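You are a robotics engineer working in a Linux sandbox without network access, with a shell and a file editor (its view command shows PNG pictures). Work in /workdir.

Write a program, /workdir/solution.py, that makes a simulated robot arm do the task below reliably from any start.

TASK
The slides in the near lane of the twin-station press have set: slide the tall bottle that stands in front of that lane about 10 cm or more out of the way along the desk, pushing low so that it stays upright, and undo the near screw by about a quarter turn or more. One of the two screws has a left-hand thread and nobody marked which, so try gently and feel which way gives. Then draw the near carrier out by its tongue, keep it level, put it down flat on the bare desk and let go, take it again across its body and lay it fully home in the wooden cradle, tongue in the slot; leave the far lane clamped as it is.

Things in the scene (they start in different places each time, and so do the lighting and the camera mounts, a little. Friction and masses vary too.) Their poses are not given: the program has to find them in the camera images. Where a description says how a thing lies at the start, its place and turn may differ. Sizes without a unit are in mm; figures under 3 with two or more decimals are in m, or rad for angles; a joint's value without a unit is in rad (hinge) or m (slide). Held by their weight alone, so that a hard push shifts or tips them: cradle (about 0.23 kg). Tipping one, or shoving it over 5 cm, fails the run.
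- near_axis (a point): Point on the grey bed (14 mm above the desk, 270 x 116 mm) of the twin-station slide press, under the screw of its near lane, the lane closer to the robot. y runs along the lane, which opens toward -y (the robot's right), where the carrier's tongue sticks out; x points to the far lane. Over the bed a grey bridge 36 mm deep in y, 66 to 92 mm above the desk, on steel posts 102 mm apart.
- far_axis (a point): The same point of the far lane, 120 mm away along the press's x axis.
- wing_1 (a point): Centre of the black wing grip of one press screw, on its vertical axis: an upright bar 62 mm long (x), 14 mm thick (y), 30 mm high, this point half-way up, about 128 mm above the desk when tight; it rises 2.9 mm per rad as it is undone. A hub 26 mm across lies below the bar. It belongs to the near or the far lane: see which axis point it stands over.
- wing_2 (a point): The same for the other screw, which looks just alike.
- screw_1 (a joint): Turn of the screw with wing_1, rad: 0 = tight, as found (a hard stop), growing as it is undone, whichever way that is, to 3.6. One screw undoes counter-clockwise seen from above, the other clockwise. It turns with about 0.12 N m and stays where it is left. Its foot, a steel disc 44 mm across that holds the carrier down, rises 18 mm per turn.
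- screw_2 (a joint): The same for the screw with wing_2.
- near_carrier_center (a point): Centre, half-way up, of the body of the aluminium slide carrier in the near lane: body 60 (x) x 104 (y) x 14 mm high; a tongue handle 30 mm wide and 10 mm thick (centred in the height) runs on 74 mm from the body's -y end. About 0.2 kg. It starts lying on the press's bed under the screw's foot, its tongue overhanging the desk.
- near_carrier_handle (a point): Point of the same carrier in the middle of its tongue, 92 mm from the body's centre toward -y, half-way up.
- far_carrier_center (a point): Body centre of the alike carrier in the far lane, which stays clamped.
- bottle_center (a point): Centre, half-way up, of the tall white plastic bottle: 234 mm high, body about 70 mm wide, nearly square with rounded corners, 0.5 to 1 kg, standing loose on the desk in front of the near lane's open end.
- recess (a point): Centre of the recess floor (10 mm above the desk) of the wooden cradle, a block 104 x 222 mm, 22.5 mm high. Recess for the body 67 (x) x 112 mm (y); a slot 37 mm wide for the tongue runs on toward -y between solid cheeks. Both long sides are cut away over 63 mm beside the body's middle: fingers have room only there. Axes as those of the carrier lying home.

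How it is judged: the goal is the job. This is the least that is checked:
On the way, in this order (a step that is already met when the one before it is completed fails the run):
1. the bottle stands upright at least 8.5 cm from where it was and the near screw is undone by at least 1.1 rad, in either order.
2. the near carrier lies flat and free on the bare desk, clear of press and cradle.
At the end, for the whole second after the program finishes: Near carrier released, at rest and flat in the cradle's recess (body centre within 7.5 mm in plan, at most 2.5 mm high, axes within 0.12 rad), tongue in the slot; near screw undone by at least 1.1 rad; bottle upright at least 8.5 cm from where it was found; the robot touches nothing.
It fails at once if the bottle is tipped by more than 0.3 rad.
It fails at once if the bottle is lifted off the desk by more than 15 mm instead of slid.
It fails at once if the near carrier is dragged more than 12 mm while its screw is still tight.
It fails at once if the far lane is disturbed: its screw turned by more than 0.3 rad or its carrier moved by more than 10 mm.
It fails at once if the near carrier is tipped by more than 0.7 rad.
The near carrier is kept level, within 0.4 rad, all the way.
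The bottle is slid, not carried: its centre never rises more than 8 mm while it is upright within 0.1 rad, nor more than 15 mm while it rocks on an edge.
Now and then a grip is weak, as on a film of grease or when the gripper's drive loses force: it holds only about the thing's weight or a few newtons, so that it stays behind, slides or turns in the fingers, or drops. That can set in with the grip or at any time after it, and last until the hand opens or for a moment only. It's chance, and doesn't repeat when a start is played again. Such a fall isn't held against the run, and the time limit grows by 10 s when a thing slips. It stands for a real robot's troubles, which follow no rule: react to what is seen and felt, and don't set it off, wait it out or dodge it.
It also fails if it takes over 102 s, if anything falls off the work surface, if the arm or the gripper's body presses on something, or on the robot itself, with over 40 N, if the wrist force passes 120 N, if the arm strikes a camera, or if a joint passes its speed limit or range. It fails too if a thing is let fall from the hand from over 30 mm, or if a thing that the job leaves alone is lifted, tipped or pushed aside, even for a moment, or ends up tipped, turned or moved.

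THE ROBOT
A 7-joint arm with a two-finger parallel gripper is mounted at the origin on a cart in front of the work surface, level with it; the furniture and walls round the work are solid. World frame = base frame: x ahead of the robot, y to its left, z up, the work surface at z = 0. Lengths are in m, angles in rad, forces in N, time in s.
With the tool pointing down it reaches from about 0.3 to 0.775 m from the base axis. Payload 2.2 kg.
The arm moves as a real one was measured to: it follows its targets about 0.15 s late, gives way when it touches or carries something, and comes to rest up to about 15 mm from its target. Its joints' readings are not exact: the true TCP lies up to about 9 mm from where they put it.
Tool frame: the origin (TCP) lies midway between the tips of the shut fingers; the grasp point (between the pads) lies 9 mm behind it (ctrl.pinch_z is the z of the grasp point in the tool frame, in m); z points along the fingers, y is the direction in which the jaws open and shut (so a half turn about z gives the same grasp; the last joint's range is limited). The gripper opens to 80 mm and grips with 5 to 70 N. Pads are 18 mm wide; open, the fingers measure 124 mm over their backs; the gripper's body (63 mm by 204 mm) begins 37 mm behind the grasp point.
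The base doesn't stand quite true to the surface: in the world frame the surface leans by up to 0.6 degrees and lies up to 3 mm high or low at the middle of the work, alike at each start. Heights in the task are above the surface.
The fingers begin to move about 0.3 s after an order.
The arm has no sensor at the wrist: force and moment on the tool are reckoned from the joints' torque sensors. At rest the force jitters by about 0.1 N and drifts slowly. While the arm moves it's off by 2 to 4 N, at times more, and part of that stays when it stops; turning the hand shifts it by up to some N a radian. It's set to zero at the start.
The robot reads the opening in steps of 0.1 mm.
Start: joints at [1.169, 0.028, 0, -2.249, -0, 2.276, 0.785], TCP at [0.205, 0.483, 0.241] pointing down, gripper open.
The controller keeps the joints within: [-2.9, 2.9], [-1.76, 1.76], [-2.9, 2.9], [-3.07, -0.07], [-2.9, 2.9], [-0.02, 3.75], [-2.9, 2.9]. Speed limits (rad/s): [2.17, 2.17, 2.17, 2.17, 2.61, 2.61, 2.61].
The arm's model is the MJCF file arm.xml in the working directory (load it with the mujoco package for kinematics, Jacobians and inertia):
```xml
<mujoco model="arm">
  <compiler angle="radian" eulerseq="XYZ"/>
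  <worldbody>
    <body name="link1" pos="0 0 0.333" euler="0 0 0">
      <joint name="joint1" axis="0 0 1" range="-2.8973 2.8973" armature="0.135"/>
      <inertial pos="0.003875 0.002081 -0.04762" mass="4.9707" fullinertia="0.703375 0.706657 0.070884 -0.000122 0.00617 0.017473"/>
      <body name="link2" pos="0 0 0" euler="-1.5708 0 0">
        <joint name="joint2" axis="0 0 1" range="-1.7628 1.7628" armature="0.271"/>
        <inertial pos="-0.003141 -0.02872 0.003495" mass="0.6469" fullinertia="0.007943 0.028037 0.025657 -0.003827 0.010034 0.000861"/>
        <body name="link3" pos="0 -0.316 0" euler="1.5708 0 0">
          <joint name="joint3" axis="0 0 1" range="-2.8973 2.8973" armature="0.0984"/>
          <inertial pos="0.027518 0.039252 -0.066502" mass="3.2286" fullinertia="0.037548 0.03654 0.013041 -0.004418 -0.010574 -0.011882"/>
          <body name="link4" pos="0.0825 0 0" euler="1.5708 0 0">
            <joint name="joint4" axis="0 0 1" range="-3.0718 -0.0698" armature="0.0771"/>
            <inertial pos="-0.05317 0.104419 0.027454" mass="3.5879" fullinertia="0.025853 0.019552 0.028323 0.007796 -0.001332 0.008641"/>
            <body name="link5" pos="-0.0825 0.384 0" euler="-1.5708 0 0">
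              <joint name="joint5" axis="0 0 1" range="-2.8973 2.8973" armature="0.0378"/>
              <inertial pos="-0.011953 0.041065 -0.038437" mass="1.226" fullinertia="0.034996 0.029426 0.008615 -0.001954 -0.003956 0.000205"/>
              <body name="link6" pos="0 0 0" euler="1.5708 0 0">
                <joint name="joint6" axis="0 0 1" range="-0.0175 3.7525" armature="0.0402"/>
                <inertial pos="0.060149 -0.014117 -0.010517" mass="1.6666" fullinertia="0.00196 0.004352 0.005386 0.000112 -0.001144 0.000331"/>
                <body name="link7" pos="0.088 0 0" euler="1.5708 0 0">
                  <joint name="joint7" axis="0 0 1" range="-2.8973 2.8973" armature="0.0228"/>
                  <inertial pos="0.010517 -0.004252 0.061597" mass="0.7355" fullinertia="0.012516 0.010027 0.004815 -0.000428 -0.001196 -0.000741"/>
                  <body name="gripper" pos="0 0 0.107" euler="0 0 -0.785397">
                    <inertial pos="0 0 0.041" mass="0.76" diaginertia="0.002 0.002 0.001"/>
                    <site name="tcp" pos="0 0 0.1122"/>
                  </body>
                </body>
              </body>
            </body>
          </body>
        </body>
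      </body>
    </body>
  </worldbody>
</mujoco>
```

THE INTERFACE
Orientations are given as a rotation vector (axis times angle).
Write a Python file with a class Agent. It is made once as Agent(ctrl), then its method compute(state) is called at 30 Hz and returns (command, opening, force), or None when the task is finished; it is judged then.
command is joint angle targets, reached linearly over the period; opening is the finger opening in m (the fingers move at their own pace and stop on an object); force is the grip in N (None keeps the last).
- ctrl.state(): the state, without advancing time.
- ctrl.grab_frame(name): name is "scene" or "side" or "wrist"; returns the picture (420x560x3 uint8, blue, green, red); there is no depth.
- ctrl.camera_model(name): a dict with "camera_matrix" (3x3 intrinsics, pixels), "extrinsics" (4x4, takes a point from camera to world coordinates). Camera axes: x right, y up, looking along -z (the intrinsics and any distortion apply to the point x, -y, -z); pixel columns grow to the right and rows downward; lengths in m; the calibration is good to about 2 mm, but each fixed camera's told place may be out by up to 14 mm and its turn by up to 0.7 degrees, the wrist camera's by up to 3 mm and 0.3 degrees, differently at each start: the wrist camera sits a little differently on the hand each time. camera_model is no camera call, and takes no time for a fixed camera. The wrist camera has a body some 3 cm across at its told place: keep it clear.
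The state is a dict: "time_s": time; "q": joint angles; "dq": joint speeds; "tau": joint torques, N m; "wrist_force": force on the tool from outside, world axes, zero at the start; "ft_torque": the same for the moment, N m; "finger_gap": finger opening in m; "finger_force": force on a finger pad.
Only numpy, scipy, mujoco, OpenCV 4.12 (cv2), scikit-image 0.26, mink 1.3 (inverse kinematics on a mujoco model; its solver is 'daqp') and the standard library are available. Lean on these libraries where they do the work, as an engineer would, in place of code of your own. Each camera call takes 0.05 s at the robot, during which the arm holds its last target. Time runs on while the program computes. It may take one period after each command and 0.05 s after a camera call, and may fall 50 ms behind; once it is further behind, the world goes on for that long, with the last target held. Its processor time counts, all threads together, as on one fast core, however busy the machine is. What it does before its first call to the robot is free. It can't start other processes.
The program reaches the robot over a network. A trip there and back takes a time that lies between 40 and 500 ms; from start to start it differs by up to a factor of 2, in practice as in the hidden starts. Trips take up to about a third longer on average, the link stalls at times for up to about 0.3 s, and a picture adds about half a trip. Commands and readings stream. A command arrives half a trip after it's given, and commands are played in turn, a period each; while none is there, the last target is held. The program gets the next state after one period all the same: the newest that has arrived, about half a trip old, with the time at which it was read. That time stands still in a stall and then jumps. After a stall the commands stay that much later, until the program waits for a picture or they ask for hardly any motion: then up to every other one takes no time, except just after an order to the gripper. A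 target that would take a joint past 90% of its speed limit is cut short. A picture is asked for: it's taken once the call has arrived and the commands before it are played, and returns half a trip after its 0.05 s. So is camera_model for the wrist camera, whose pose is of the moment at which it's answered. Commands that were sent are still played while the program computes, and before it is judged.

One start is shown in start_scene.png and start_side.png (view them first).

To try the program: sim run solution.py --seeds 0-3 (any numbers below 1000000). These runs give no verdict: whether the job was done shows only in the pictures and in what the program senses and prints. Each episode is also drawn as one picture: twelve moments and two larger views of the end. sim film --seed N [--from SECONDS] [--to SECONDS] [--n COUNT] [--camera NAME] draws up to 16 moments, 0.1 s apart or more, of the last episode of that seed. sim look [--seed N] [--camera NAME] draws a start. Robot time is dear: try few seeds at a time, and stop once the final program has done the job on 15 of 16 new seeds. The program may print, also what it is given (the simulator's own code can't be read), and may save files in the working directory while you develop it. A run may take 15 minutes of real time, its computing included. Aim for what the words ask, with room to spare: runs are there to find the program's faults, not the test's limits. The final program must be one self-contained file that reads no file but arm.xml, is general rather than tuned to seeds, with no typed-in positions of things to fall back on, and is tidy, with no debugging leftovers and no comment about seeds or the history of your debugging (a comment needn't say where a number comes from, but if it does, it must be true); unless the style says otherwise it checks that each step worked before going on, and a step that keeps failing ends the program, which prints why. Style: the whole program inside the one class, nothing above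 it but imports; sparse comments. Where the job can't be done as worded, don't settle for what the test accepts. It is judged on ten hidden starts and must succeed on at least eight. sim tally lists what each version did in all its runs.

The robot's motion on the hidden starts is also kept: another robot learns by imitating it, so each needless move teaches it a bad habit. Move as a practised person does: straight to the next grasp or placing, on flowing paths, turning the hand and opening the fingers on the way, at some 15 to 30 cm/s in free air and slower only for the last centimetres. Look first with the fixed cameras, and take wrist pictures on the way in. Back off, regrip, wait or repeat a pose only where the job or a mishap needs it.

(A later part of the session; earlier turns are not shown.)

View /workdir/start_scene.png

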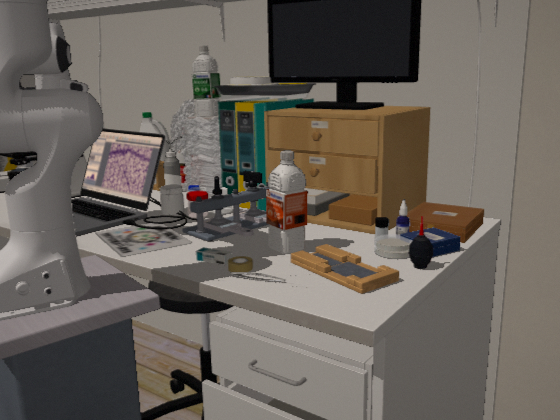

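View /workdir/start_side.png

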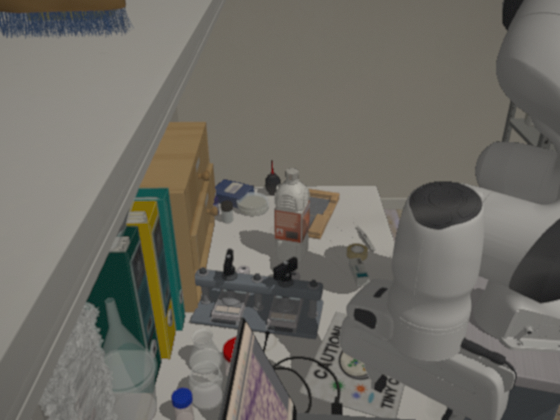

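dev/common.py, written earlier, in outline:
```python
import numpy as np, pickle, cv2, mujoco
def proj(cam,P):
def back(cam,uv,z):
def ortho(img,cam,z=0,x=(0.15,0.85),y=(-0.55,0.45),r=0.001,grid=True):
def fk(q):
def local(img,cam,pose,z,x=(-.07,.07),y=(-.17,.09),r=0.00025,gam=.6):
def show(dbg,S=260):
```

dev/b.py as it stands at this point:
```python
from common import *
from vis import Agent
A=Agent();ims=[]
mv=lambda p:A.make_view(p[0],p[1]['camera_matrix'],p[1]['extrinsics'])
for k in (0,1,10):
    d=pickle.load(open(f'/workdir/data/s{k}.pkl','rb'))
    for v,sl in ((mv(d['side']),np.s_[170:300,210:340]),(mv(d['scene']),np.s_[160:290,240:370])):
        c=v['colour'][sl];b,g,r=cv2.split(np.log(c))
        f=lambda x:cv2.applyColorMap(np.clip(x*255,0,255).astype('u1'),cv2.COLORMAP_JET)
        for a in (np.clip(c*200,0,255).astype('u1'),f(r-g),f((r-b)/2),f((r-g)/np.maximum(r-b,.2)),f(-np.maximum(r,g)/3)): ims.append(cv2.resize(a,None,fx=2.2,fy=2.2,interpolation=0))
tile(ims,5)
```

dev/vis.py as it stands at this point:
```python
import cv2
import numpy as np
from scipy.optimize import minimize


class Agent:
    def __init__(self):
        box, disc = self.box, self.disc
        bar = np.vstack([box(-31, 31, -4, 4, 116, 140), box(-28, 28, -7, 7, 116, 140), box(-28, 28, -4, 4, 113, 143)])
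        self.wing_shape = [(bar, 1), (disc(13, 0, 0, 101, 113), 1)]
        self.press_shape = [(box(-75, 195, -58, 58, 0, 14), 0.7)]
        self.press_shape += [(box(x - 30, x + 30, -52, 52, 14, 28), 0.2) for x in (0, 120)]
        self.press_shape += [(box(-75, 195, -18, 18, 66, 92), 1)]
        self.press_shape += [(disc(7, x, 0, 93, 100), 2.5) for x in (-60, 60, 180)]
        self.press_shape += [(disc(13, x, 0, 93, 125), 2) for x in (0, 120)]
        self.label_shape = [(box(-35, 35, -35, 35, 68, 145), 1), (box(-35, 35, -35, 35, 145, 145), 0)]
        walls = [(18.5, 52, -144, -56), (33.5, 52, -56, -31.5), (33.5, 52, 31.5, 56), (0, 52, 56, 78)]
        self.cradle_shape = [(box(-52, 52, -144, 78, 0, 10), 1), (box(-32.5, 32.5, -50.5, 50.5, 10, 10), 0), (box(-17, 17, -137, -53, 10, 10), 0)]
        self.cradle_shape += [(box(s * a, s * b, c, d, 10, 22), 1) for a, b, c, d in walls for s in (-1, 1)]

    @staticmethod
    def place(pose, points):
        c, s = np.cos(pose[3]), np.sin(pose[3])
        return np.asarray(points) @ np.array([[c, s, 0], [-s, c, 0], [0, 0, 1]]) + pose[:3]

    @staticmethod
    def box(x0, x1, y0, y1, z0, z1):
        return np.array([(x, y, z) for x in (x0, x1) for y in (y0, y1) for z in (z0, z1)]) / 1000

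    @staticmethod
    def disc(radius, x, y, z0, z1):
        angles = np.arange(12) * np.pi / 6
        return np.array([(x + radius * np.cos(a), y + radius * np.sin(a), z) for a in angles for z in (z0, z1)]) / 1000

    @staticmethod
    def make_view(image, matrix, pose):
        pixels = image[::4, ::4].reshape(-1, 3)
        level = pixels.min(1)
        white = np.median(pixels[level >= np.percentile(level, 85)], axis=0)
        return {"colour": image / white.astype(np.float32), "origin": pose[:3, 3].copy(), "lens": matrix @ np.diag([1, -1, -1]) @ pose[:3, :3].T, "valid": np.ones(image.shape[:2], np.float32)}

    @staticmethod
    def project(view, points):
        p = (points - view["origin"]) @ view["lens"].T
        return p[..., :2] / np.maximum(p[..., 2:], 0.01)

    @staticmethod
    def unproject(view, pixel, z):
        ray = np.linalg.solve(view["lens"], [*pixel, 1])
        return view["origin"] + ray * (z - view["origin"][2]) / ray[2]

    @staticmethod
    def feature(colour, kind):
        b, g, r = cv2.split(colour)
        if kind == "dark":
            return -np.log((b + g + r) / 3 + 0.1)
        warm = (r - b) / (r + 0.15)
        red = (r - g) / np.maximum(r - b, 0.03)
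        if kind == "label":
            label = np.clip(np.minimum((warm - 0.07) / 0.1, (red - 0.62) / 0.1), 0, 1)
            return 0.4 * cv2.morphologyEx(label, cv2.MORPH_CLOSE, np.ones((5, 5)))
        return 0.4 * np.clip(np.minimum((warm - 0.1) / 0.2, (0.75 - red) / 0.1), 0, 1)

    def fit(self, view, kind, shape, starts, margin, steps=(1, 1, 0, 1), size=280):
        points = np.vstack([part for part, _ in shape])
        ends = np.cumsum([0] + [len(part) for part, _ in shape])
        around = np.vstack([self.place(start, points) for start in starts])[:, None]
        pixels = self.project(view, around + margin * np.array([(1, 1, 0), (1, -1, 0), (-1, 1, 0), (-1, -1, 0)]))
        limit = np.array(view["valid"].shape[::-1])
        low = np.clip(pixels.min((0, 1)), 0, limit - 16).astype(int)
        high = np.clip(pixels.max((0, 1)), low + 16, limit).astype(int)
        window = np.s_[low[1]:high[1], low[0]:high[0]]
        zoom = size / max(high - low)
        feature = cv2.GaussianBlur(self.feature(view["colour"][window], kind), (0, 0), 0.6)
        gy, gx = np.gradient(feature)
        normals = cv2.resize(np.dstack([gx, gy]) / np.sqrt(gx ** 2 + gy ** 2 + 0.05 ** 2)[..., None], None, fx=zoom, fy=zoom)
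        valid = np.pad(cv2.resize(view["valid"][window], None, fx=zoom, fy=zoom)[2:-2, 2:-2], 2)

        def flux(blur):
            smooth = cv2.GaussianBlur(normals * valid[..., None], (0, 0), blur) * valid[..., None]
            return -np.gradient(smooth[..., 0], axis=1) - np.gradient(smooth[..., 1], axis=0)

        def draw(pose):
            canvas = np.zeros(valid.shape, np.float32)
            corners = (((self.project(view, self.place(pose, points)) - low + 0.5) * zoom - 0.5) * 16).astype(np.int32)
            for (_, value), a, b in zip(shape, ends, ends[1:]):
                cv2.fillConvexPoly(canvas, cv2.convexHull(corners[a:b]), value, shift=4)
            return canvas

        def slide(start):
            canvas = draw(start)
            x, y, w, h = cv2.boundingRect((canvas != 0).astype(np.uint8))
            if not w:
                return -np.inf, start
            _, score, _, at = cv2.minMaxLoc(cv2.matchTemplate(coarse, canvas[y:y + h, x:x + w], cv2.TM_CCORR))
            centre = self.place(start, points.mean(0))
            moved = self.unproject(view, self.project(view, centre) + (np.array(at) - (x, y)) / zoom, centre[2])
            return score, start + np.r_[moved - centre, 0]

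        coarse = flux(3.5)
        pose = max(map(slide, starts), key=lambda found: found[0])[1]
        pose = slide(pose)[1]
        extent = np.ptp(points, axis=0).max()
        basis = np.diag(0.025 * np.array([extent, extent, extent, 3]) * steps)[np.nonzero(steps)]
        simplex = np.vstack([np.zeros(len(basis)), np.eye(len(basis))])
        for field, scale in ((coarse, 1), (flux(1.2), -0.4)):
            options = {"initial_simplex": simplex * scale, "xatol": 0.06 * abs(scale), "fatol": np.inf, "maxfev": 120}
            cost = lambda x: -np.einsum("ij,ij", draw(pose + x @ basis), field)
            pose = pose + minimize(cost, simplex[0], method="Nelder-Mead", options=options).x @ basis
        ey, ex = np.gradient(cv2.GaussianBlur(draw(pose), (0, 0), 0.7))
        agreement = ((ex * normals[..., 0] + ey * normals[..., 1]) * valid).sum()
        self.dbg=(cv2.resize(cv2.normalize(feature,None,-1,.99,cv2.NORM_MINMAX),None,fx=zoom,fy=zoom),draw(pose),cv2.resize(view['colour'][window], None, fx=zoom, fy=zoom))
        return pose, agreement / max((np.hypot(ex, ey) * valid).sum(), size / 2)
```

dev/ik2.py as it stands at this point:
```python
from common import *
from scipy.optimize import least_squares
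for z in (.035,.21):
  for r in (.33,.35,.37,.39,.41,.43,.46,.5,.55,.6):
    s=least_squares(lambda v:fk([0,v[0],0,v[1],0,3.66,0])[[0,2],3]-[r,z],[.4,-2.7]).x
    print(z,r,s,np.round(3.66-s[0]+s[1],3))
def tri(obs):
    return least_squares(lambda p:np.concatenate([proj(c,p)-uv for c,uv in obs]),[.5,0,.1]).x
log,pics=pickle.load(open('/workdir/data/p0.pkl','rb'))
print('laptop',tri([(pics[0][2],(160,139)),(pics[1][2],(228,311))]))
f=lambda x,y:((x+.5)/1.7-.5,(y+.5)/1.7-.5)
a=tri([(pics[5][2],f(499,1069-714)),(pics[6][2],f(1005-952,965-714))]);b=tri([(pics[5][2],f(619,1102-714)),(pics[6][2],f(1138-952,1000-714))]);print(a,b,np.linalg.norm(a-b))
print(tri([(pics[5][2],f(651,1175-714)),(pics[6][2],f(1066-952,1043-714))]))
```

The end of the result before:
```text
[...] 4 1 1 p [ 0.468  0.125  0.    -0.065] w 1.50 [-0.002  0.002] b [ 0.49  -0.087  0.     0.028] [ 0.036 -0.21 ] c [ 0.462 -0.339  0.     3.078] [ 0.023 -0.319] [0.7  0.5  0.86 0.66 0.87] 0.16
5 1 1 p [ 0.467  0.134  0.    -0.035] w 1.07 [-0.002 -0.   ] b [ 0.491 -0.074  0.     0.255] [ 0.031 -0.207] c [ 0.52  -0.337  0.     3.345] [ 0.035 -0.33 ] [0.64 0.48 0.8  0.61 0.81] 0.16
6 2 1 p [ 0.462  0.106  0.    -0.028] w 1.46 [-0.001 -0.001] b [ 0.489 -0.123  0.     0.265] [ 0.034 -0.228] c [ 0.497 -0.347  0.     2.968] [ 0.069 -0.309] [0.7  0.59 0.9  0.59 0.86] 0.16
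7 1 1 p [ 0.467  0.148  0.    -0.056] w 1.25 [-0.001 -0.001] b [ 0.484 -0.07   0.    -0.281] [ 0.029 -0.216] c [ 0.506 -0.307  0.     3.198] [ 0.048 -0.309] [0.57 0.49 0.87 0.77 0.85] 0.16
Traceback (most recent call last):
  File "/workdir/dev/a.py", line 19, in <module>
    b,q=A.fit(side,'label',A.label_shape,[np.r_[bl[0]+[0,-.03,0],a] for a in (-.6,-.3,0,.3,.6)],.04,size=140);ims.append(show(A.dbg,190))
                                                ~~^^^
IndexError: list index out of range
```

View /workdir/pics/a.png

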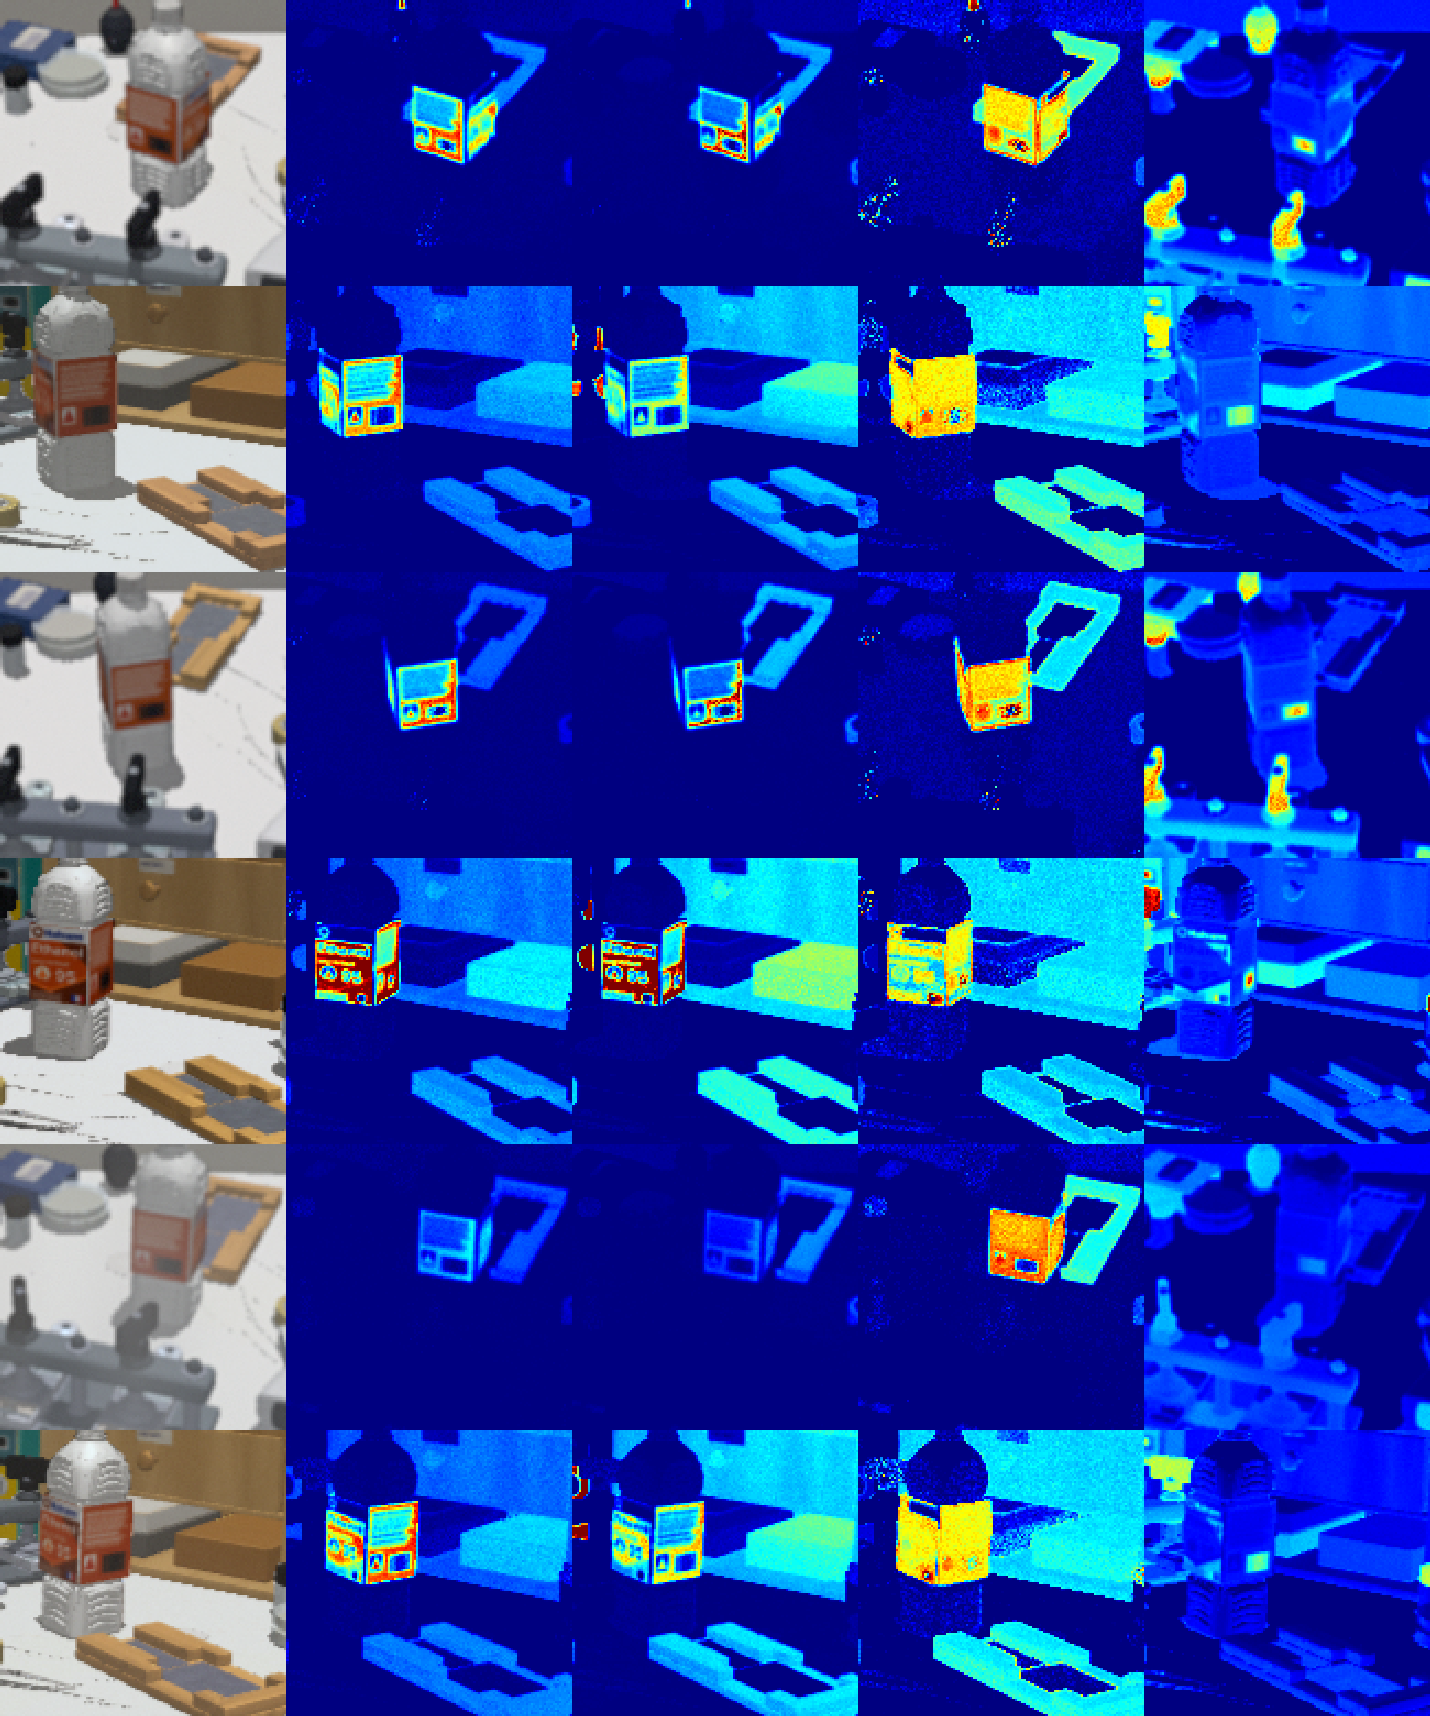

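```bash
cd /workdir; cat > dev/b.py <<'E'
from common import *
from vis import Agent
A=Agent();ims=[]
mv=lambda p:A.make_view(p[0],p[1]['camera_matrix'],p[1]['extrinsics'])
n=lambda a:(lambda m:(m/m[1]).round(2))(np.median(a.reshape(-1,3),0))
for k in range(12):
    d=pickle.load(open(f'/workdir/data/s{k}.pkl','rb'))
    s=d['side'][0];c=d['scene'][0];w=d['wrist'][0]
    print(k,'side shelf',n(s[80:120,30:80]),'robot',n(s[240:280,410:460]),'desk',n(s[225:240,230:250]),'| scene robot',n(c[200:240,20:50]),'desk',n(c[295:305,340:370]),'| finger',n(w[400:415,50:70]))
    for v in (mv(d['side']),mv(d['scene'])):
        im=np.clip(v['colour']*130,0,255).astype('u1');im[A.feature(v['colour'],'wood')>.2]=(0,200,0);im[A.feature(v['colour'],'label')>.2]=(0,0,255);ims.append(im[100:380,130:450])
tile(ims,6)
E
python dev/b.py
```

View /workdir/pics/a.png

```text
0 side shelf [0.92 1.   1.04] robot [0.95 1.   1.04] desk [0.92 1.   1.05] | scene robot [0.95 1.   1.04] desk [0.95 1.   1.02] | finger [0.96 1.   1.02]
1 side shelf [0.87 1.   1.09] robot [0.89 1.   1.07] desk [0.88 1.   1.09] | scene robot [0.88 1.   1.08] desk [0.87 1.   1.07] | finger [0.89 1.   1.09]
2 side shelf [0.92 1.   1.04] robot [0.94 1.   1.04] desk [0.92 1.   1.05] | scene robot [0.94 1.   1.07] desk [0.93 1.   1.04] | finger [0.94 1.   1.05]
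3 side shelf [0.92 1.   1.05] robot [0.94 1.   1.04] desk [0.92 1.   1.05] | scene robot [0.95 1.   1.04] desk [0.95 1.   1.02] | finger [0.93 1.   1.04]
4 side shelf [0.97 1.   0.98] robot [0.92 1.   1.05] desk [1.02 1.   0.97] | scene robot [0.93 1.   1.07] desk [0.98 1.   0.98] | finger [0.93 1.   1.04]
5 side shelf [0.95 1.   0.98] robot [0.9  1.   1.09] desk [1.02 1.   0.98] | scene robot [0.91 1.   1.09] desk [1.   1.   0.98] | finger [0.89 1.   1.07]
6 side shelf [1.01 1.   0.99] robot [0.97 1.   1.04] desk [1.05 1.   0.99] | scene robot [0.98 1.   1.06] desk [0.67 1.   1.36] | finger [0.95 1.   1.02]
7 side shelf [0.93 1.   0.98] robot [0.94 1.   1.03] desk [1.   1.   0.98] | scene robot [0.93 1.   1.05] desk [0.99 1.   0.99] | finger [0.94 1.   1.03]
8 side shelf [0.88 1.   0.96] robot [0.88 1.   1.1 ] desk [0.92 1.   0.96] | scene robot [0.87 1.   1.11] desk [0.91 1.   0.97] | finger [0.88 1.   1.11]
9 side shelf [0.93 1.   0.98] robot [0.95 1.   1.05] desk [0.99 1.   0.99] | scene robot [0.96 1.   1.06] desk [0.99 1.   0.99] | finger [0.94 1.   1.04]
10 side shelf [0.88 1.   1.08] robot [0.9  1.   1.07] desk [0.87 1.   1.08] | scene robot [0.91 1.   1.08] desk [0.89 1.   1.07] | finger [0.88 1.   1.06]
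11 side shelf [0.92 1.   1.05] robot [0.94 1.   1.05] desk [0.92 1.   1.05] | scene robot [0.94 1.   1.07] desk [0.68 1.   1.46] | finger [0.96 1.   1.06]
```

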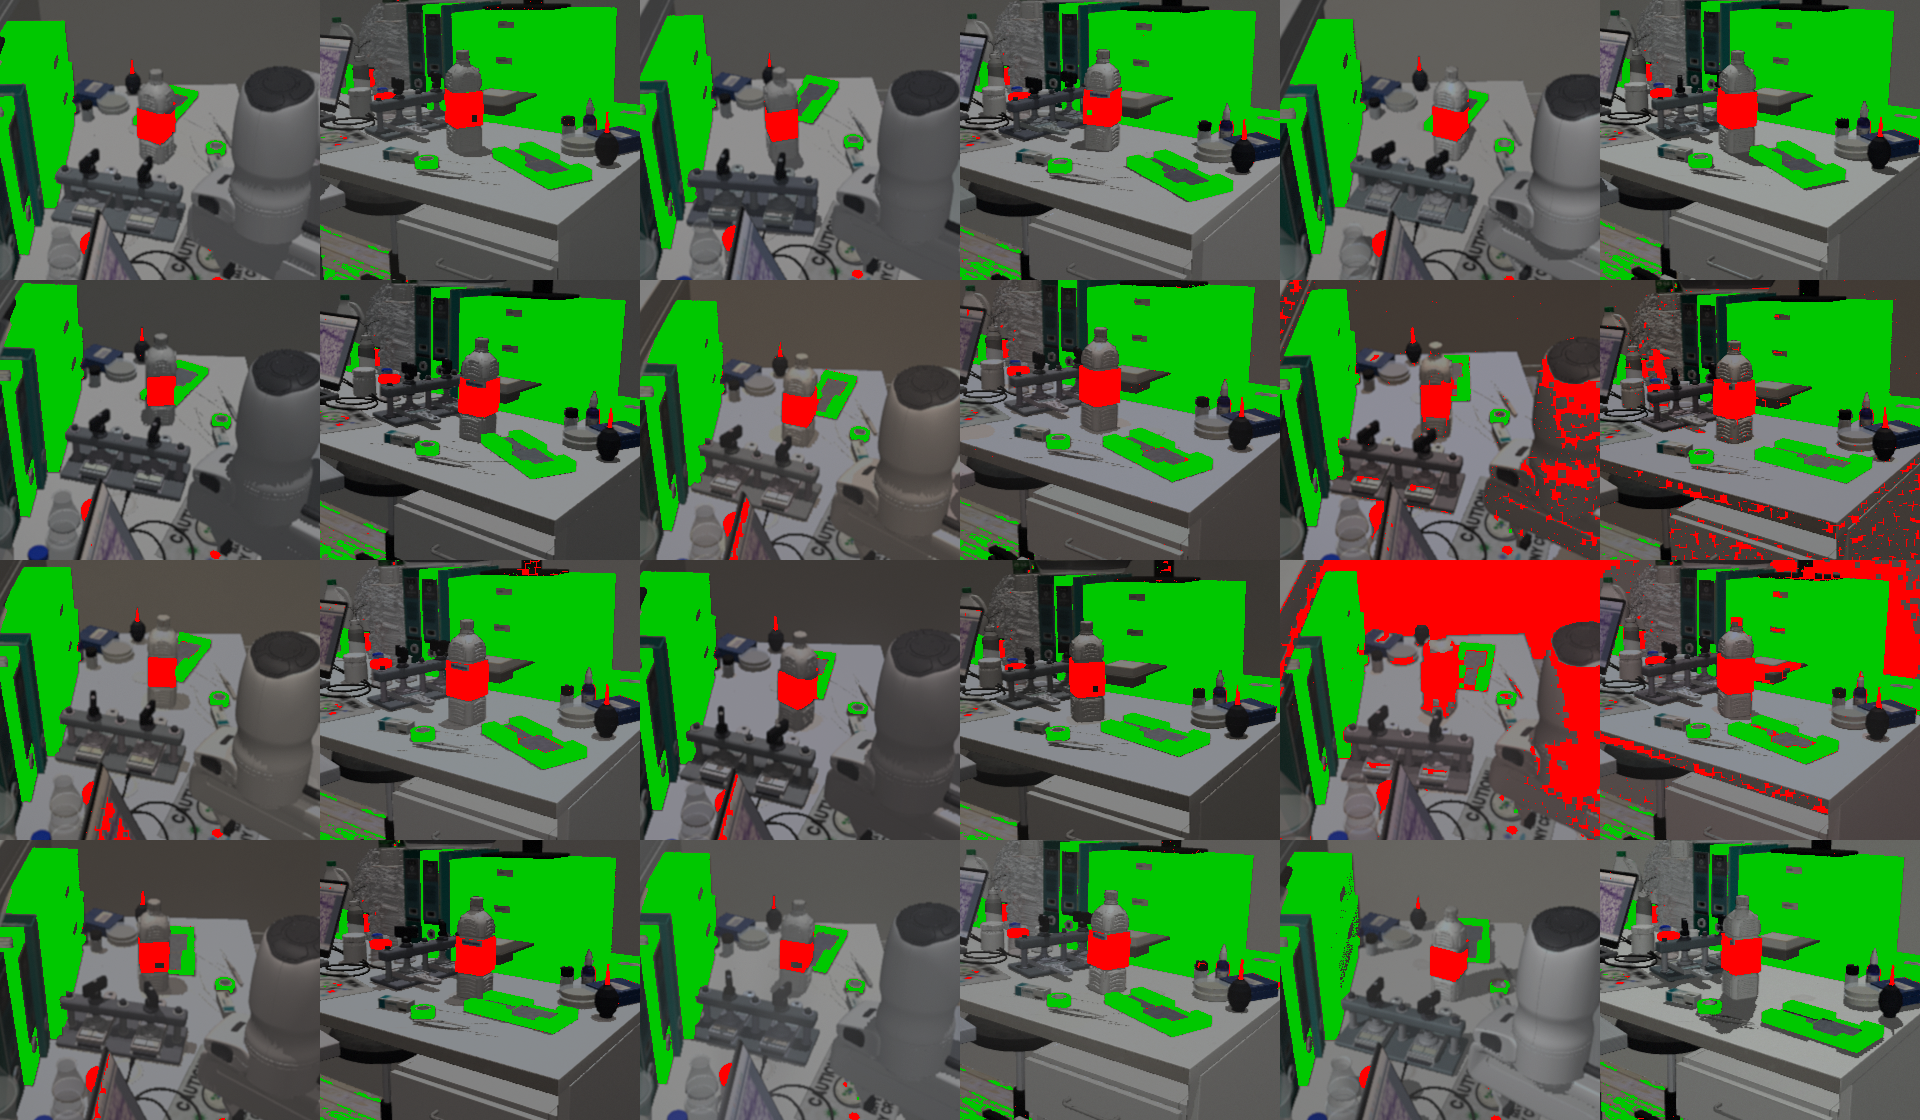

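```bash
cd /workdir; python - <<'E'
s=open('/workdir/dev/vis.py').read()
s=s.replace('''        pixels = image[::4, ::4].reshape(-1, 3)
        level = pixels.min(1)
        white = np.median(pixels[level >= np.percentile(level, 85)], axis=0)
''','''        pixels = image[::4, ::4].reshape(-1, 3) + 1.0
        tints = pixels / pixels[:, 1:2]
        tints = tints[(np.ptp(tints, axis=1) < 0.33) & (pixels[:, 1] > 40)]
        white = np.median(tints[tints[:, 2] >= np.median(tints[:, 2])], axis=0) * np.percentile(pixels[:, 1], 90)
''').replace("(warm - 0.07) / 0.1","(warm - 0.08) / 0.1")
open('/workdir/dev/vis.py','w').write(s)
E
python dev/a.py
```

View /workdir/pics/a.png

```text
0 1 1 p [ 0.446  0.147  0.    -0.019] w 1.50 [-0.002  0.003] b [ 0.478 -0.073  0.    -0.113] [ 0.036 -0.22 ] c [ 0.498 -0.324  0.     2.91 ] [ 0.091 -0.329] [0.68 0.48 0.86 0.68 0.85] 0.18
1 1 1 p [0.456 0.132 0.    0.105] w 1.69 [0.    0.003] b [ 0.51  -0.081  0.     0.409] [ 0.031 -0.217] c [ 0.499 -0.365 -0.     2.973] [ 0.029 -0.36 ] [0.73 0.55 0.88 0.65 0.85] 0.17
2 1 1 p [ 0.469  0.124  0.    -0.085] w 1.08 [-0.003  0.001] b [ 0.485 -0.084  0.    -0.049] [ 0.034 -0.205] c [ 0.502 -0.295  0.     2.949] [ 0.084 -0.272] [0.64 0.5  0.87 0.71 0.85] 0.15
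3 1 1 p [0.457 0.082 0.    0.026] w 1.61 [-0.002  0.001] b [ 0.505 -0.145  0.     0.313] [ 0.043 -0.228] c [ 0.512 -0.323  0.     2.912] [ 0.081 -0.267] [0.69 0.58 0.86 0.62 0.83] 0.15
4 1 1 p [ 0.468  0.126  0.    -0.073] w 1.48 [-0.002  0.002] b [ 0.489 -0.086  0.     0.057] [ 0.036 -0.21 ] c [ 0.463 -0.335  0.     3.076] [ 0.027 -0.316] [0.66 0.49 0.86 0.68 0.83] 0.17
5 1 1 p [ 0.466  0.134  0.    -0.036] w 1.05 [-0. -0.] b [ 0.492 -0.074  0.     0.244] [ 0.034 -0.207] c [ 0.521 -0.337  0.     3.36 ] [ 0.036 -0.33 ] [0.7  0.49 0.8  0.64 0.77] 0.17
6 1 1 p [ 0.462  0.105  0.    -0.033] w 1.46 [-0. -0.] b [ 0.488 -0.122  0.     0.247] [ 0.033 -0.227] c [ 0.495 -0.346 -0.     2.975] [ 0.067 -0.307] [0.68 0.6  0.9  0.6  0.85] 0.17
7 1 1 p [ 0.466  0.148  0.    -0.049] w 1.26 [-0. -0.] b [ 0.485 -0.07   0.    -0.25 ] [ 0.029 -0.217] c [ 0.507 -0.308  0.     3.198] [ 0.048 -0.31 ] [0.55 0.49 0.87 0.77 0.81] 0.16
8 1 1 p [0.454 0.114 0.    0.07 ] w 1.59 [-0.001  0.001] b [ 0.496 -0.109  0.    -0.179] [ 0.027 -0.225] c [ 0.468 -0.334  0.     3.215] [-0.017 -0.305] [0.6  0.54 0.82 0.78 0.73] 0.16
9 1 1 p [0.467 0.125 0.    0.075] w 2.14 [-0.002  0.006] b [ 0.515 -0.066  0.     0.303] [ 0.034 -0.194] c [ 0.517 -0.256  0.     3.362] [ 0.001 -0.242] [0.71 0.46 0.81 0.58 0.81] 0.16
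10 1 1 p [ 0.469  0.118  0.    -0.066] w 1.30 [-0.002  0.001] b [ 0.493 -0.101  0.     0.086] [ 0.038 -0.217] c [ 0.475 -0.311  0.     3.055] [ 0.037 -0.284] [0.69 0.47 0.71 0.62 0.85] 0.17
11 1 1 p [ 0.474  0.106  0.    -0.059] w 1.13 [-0.001  0.001] b [ 0.487 -0.112  0.    -0.094] [ 0.026 -0.217] c [ 0.503 -0.4    0.     3.345] [ 0.022 -0.365] [0.67 0.53 0.85 0.77 0.85] 0.18
```

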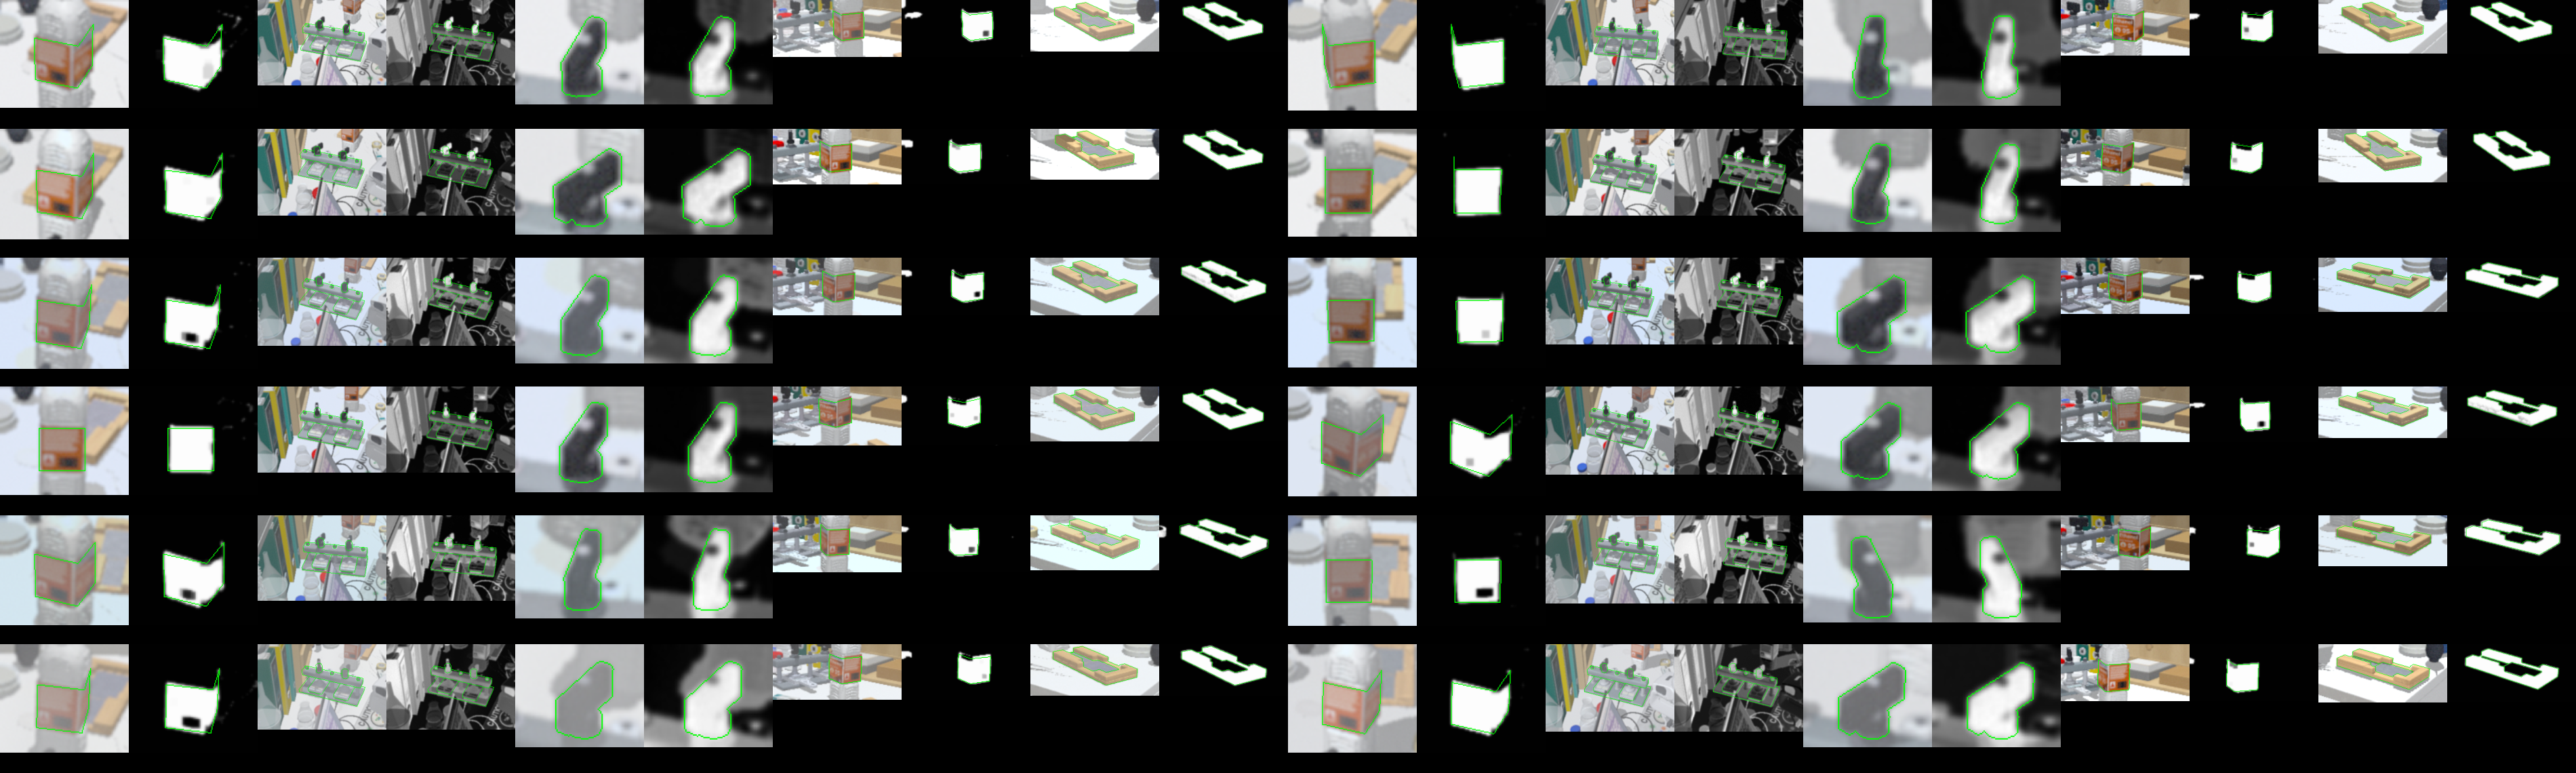

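```bash
cd /workdir; cat > dev/c.py <<'E'
src=open('/workdir/dev/a.py').read().split('for k in range(12)')[0];exec(src)
V=[]
for k in range(12):
    d=pickle.load(open(f'/workdir/data/s{k}.pkl','rb'));V.append((mv(d['side']),mv(d['scene'])))
log,pics=pickle.load(open('/workdir/data/p0.pkl','rb'))
for w,z0,z1 in ((35,68,145),(35,60,137),(35,60,142),(34,60,142),(33,60,142),(33,60,146),(34,60,146),(36,60,146),(34,60,150)):
    sh=[(A.box(-w,w,-w,w,z0,z1),1),(A.box(-w,w,-w,w,z1,z1),0)];o=[]
    for side,scene in V:
        bl=blobs(side,'label',.107)
        b,q=A.fit(side,'label',sh,[np.r_[bl[0]+[0,-.03,0],a] for a in (-.6,-.3,0,.3,.6)],.04,size=140)
        b2,q2=A.fit(scene,'label',sh,[b],.1,size=200)
        v=(b-b2)[:3];ray=b2[:3]+[0,0,.107]-scene['origin'];ray/=np.linalg.norm(ray)
        o.append(np.r_[v-ray*(ray@v),q,q2,b[3]-b2[3]])
    print(w,z0,z1,np.mean(o,0),np.std(o,0)[[0,1,2,5]],[np.r_[A.fit(mv(pics[i][1:]),'label',sh,[np.array([.465,-.115,.006,-.25])],.03)].round(3) for i in (5,6)])
E
python dev/c.py
```

```text
35 68 145 [-0.0013  0.0018  0.0019  0.6662  0.6752  0.1031] [0.0144 0.0106 0.0057 0.1574] [array([ 0.479, -0.114,  0.006, -0.287,  0.491]), array([ 0.478, -0.113,  0.006, -0.304,  0.601])]
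35 60 137 [ 0.0055 -0.006  -0.006   0.6729  0.6383  0.0902] [0.0143 0.0107 0.0054 0.1059] [array([ 0.476, -0.114,  0.006, -0.294,  0.527]), array([ 0.476, -0.109,  0.006, -0.296,  0.679])]
35 60 142 [ 0.0032 -0.0038 -0.0048  0.7086  0.7362  0.0851] [0.0141 0.0104 0.0059 0.1112] [array([ 0.476, -0.113,  0.006, -0.28 ,  0.562]), array([ 0.476, -0.11 ,  0.006, -0.299,  0.558])]
34 60 142 [ 0.0024 -0.0031 -0.0044  0.7487  0.7453  0.0528] [0.0144 0.0106 0.0059 0.0627] [array([ 0.478, -0.113,  0.006, -0.299,  0.614]), array([ 0.476, -0.111,  0.006, -0.3  ,  0.665])]
33 60 142 [ 0.002  -0.0025 -0.0034  0.772   0.7198  0.013 ] [0.0144 0.0107 0.0059 0.098 ] [array([ 0.48 , -0.113,  0.006, -0.306,  0.579]), array([ 0.477, -0.113,  0.006, -0.293,  0.631])]
33 60 146 [-0.0001 -0.0004 -0.0022  0.7235  0.7176  0.0021] [0.0147 0.0108 0.0061 0.0635] [array([ 0.48 , -0.112,  0.006, -0.305,  0.589]), array([ 0.477, -0.114,  0.006, -0.317,  0.461])]
34 60 146 [ 0.0006 -0.0011 -0.0027  0.6946  0.7301  0.0329] [0.0144 0.0106 0.0061 0.0627] [array([ 0.478, -0.113,  0.006, -0.297,  0.626]), array([ 0.476, -0.112,  0.006, -0.353,  0.47 ])]
36 60 146 [ 0.0013 -0.0021 -0.004   0.6131  0.7045  0.138 ] [0.0144 0.0106 0.0058 0.2059] [array([ 0.475, -0.114,  0.006, -0.29 ,  0.503]), array([ 0.474, -0.111,  0.006, -0.288,  0.394])]
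34 60 150 [-0.0012  0.0008 -0.0013  0.5812  0.6251  0.0634] [0.0147 0.0108 0.0059 0.088 ] [array([ 0.478, -0.112,  0.006, -0.282,  0.622]), array([ 0.484, -0.119,  0.006, -0.298,  0.342])]
```

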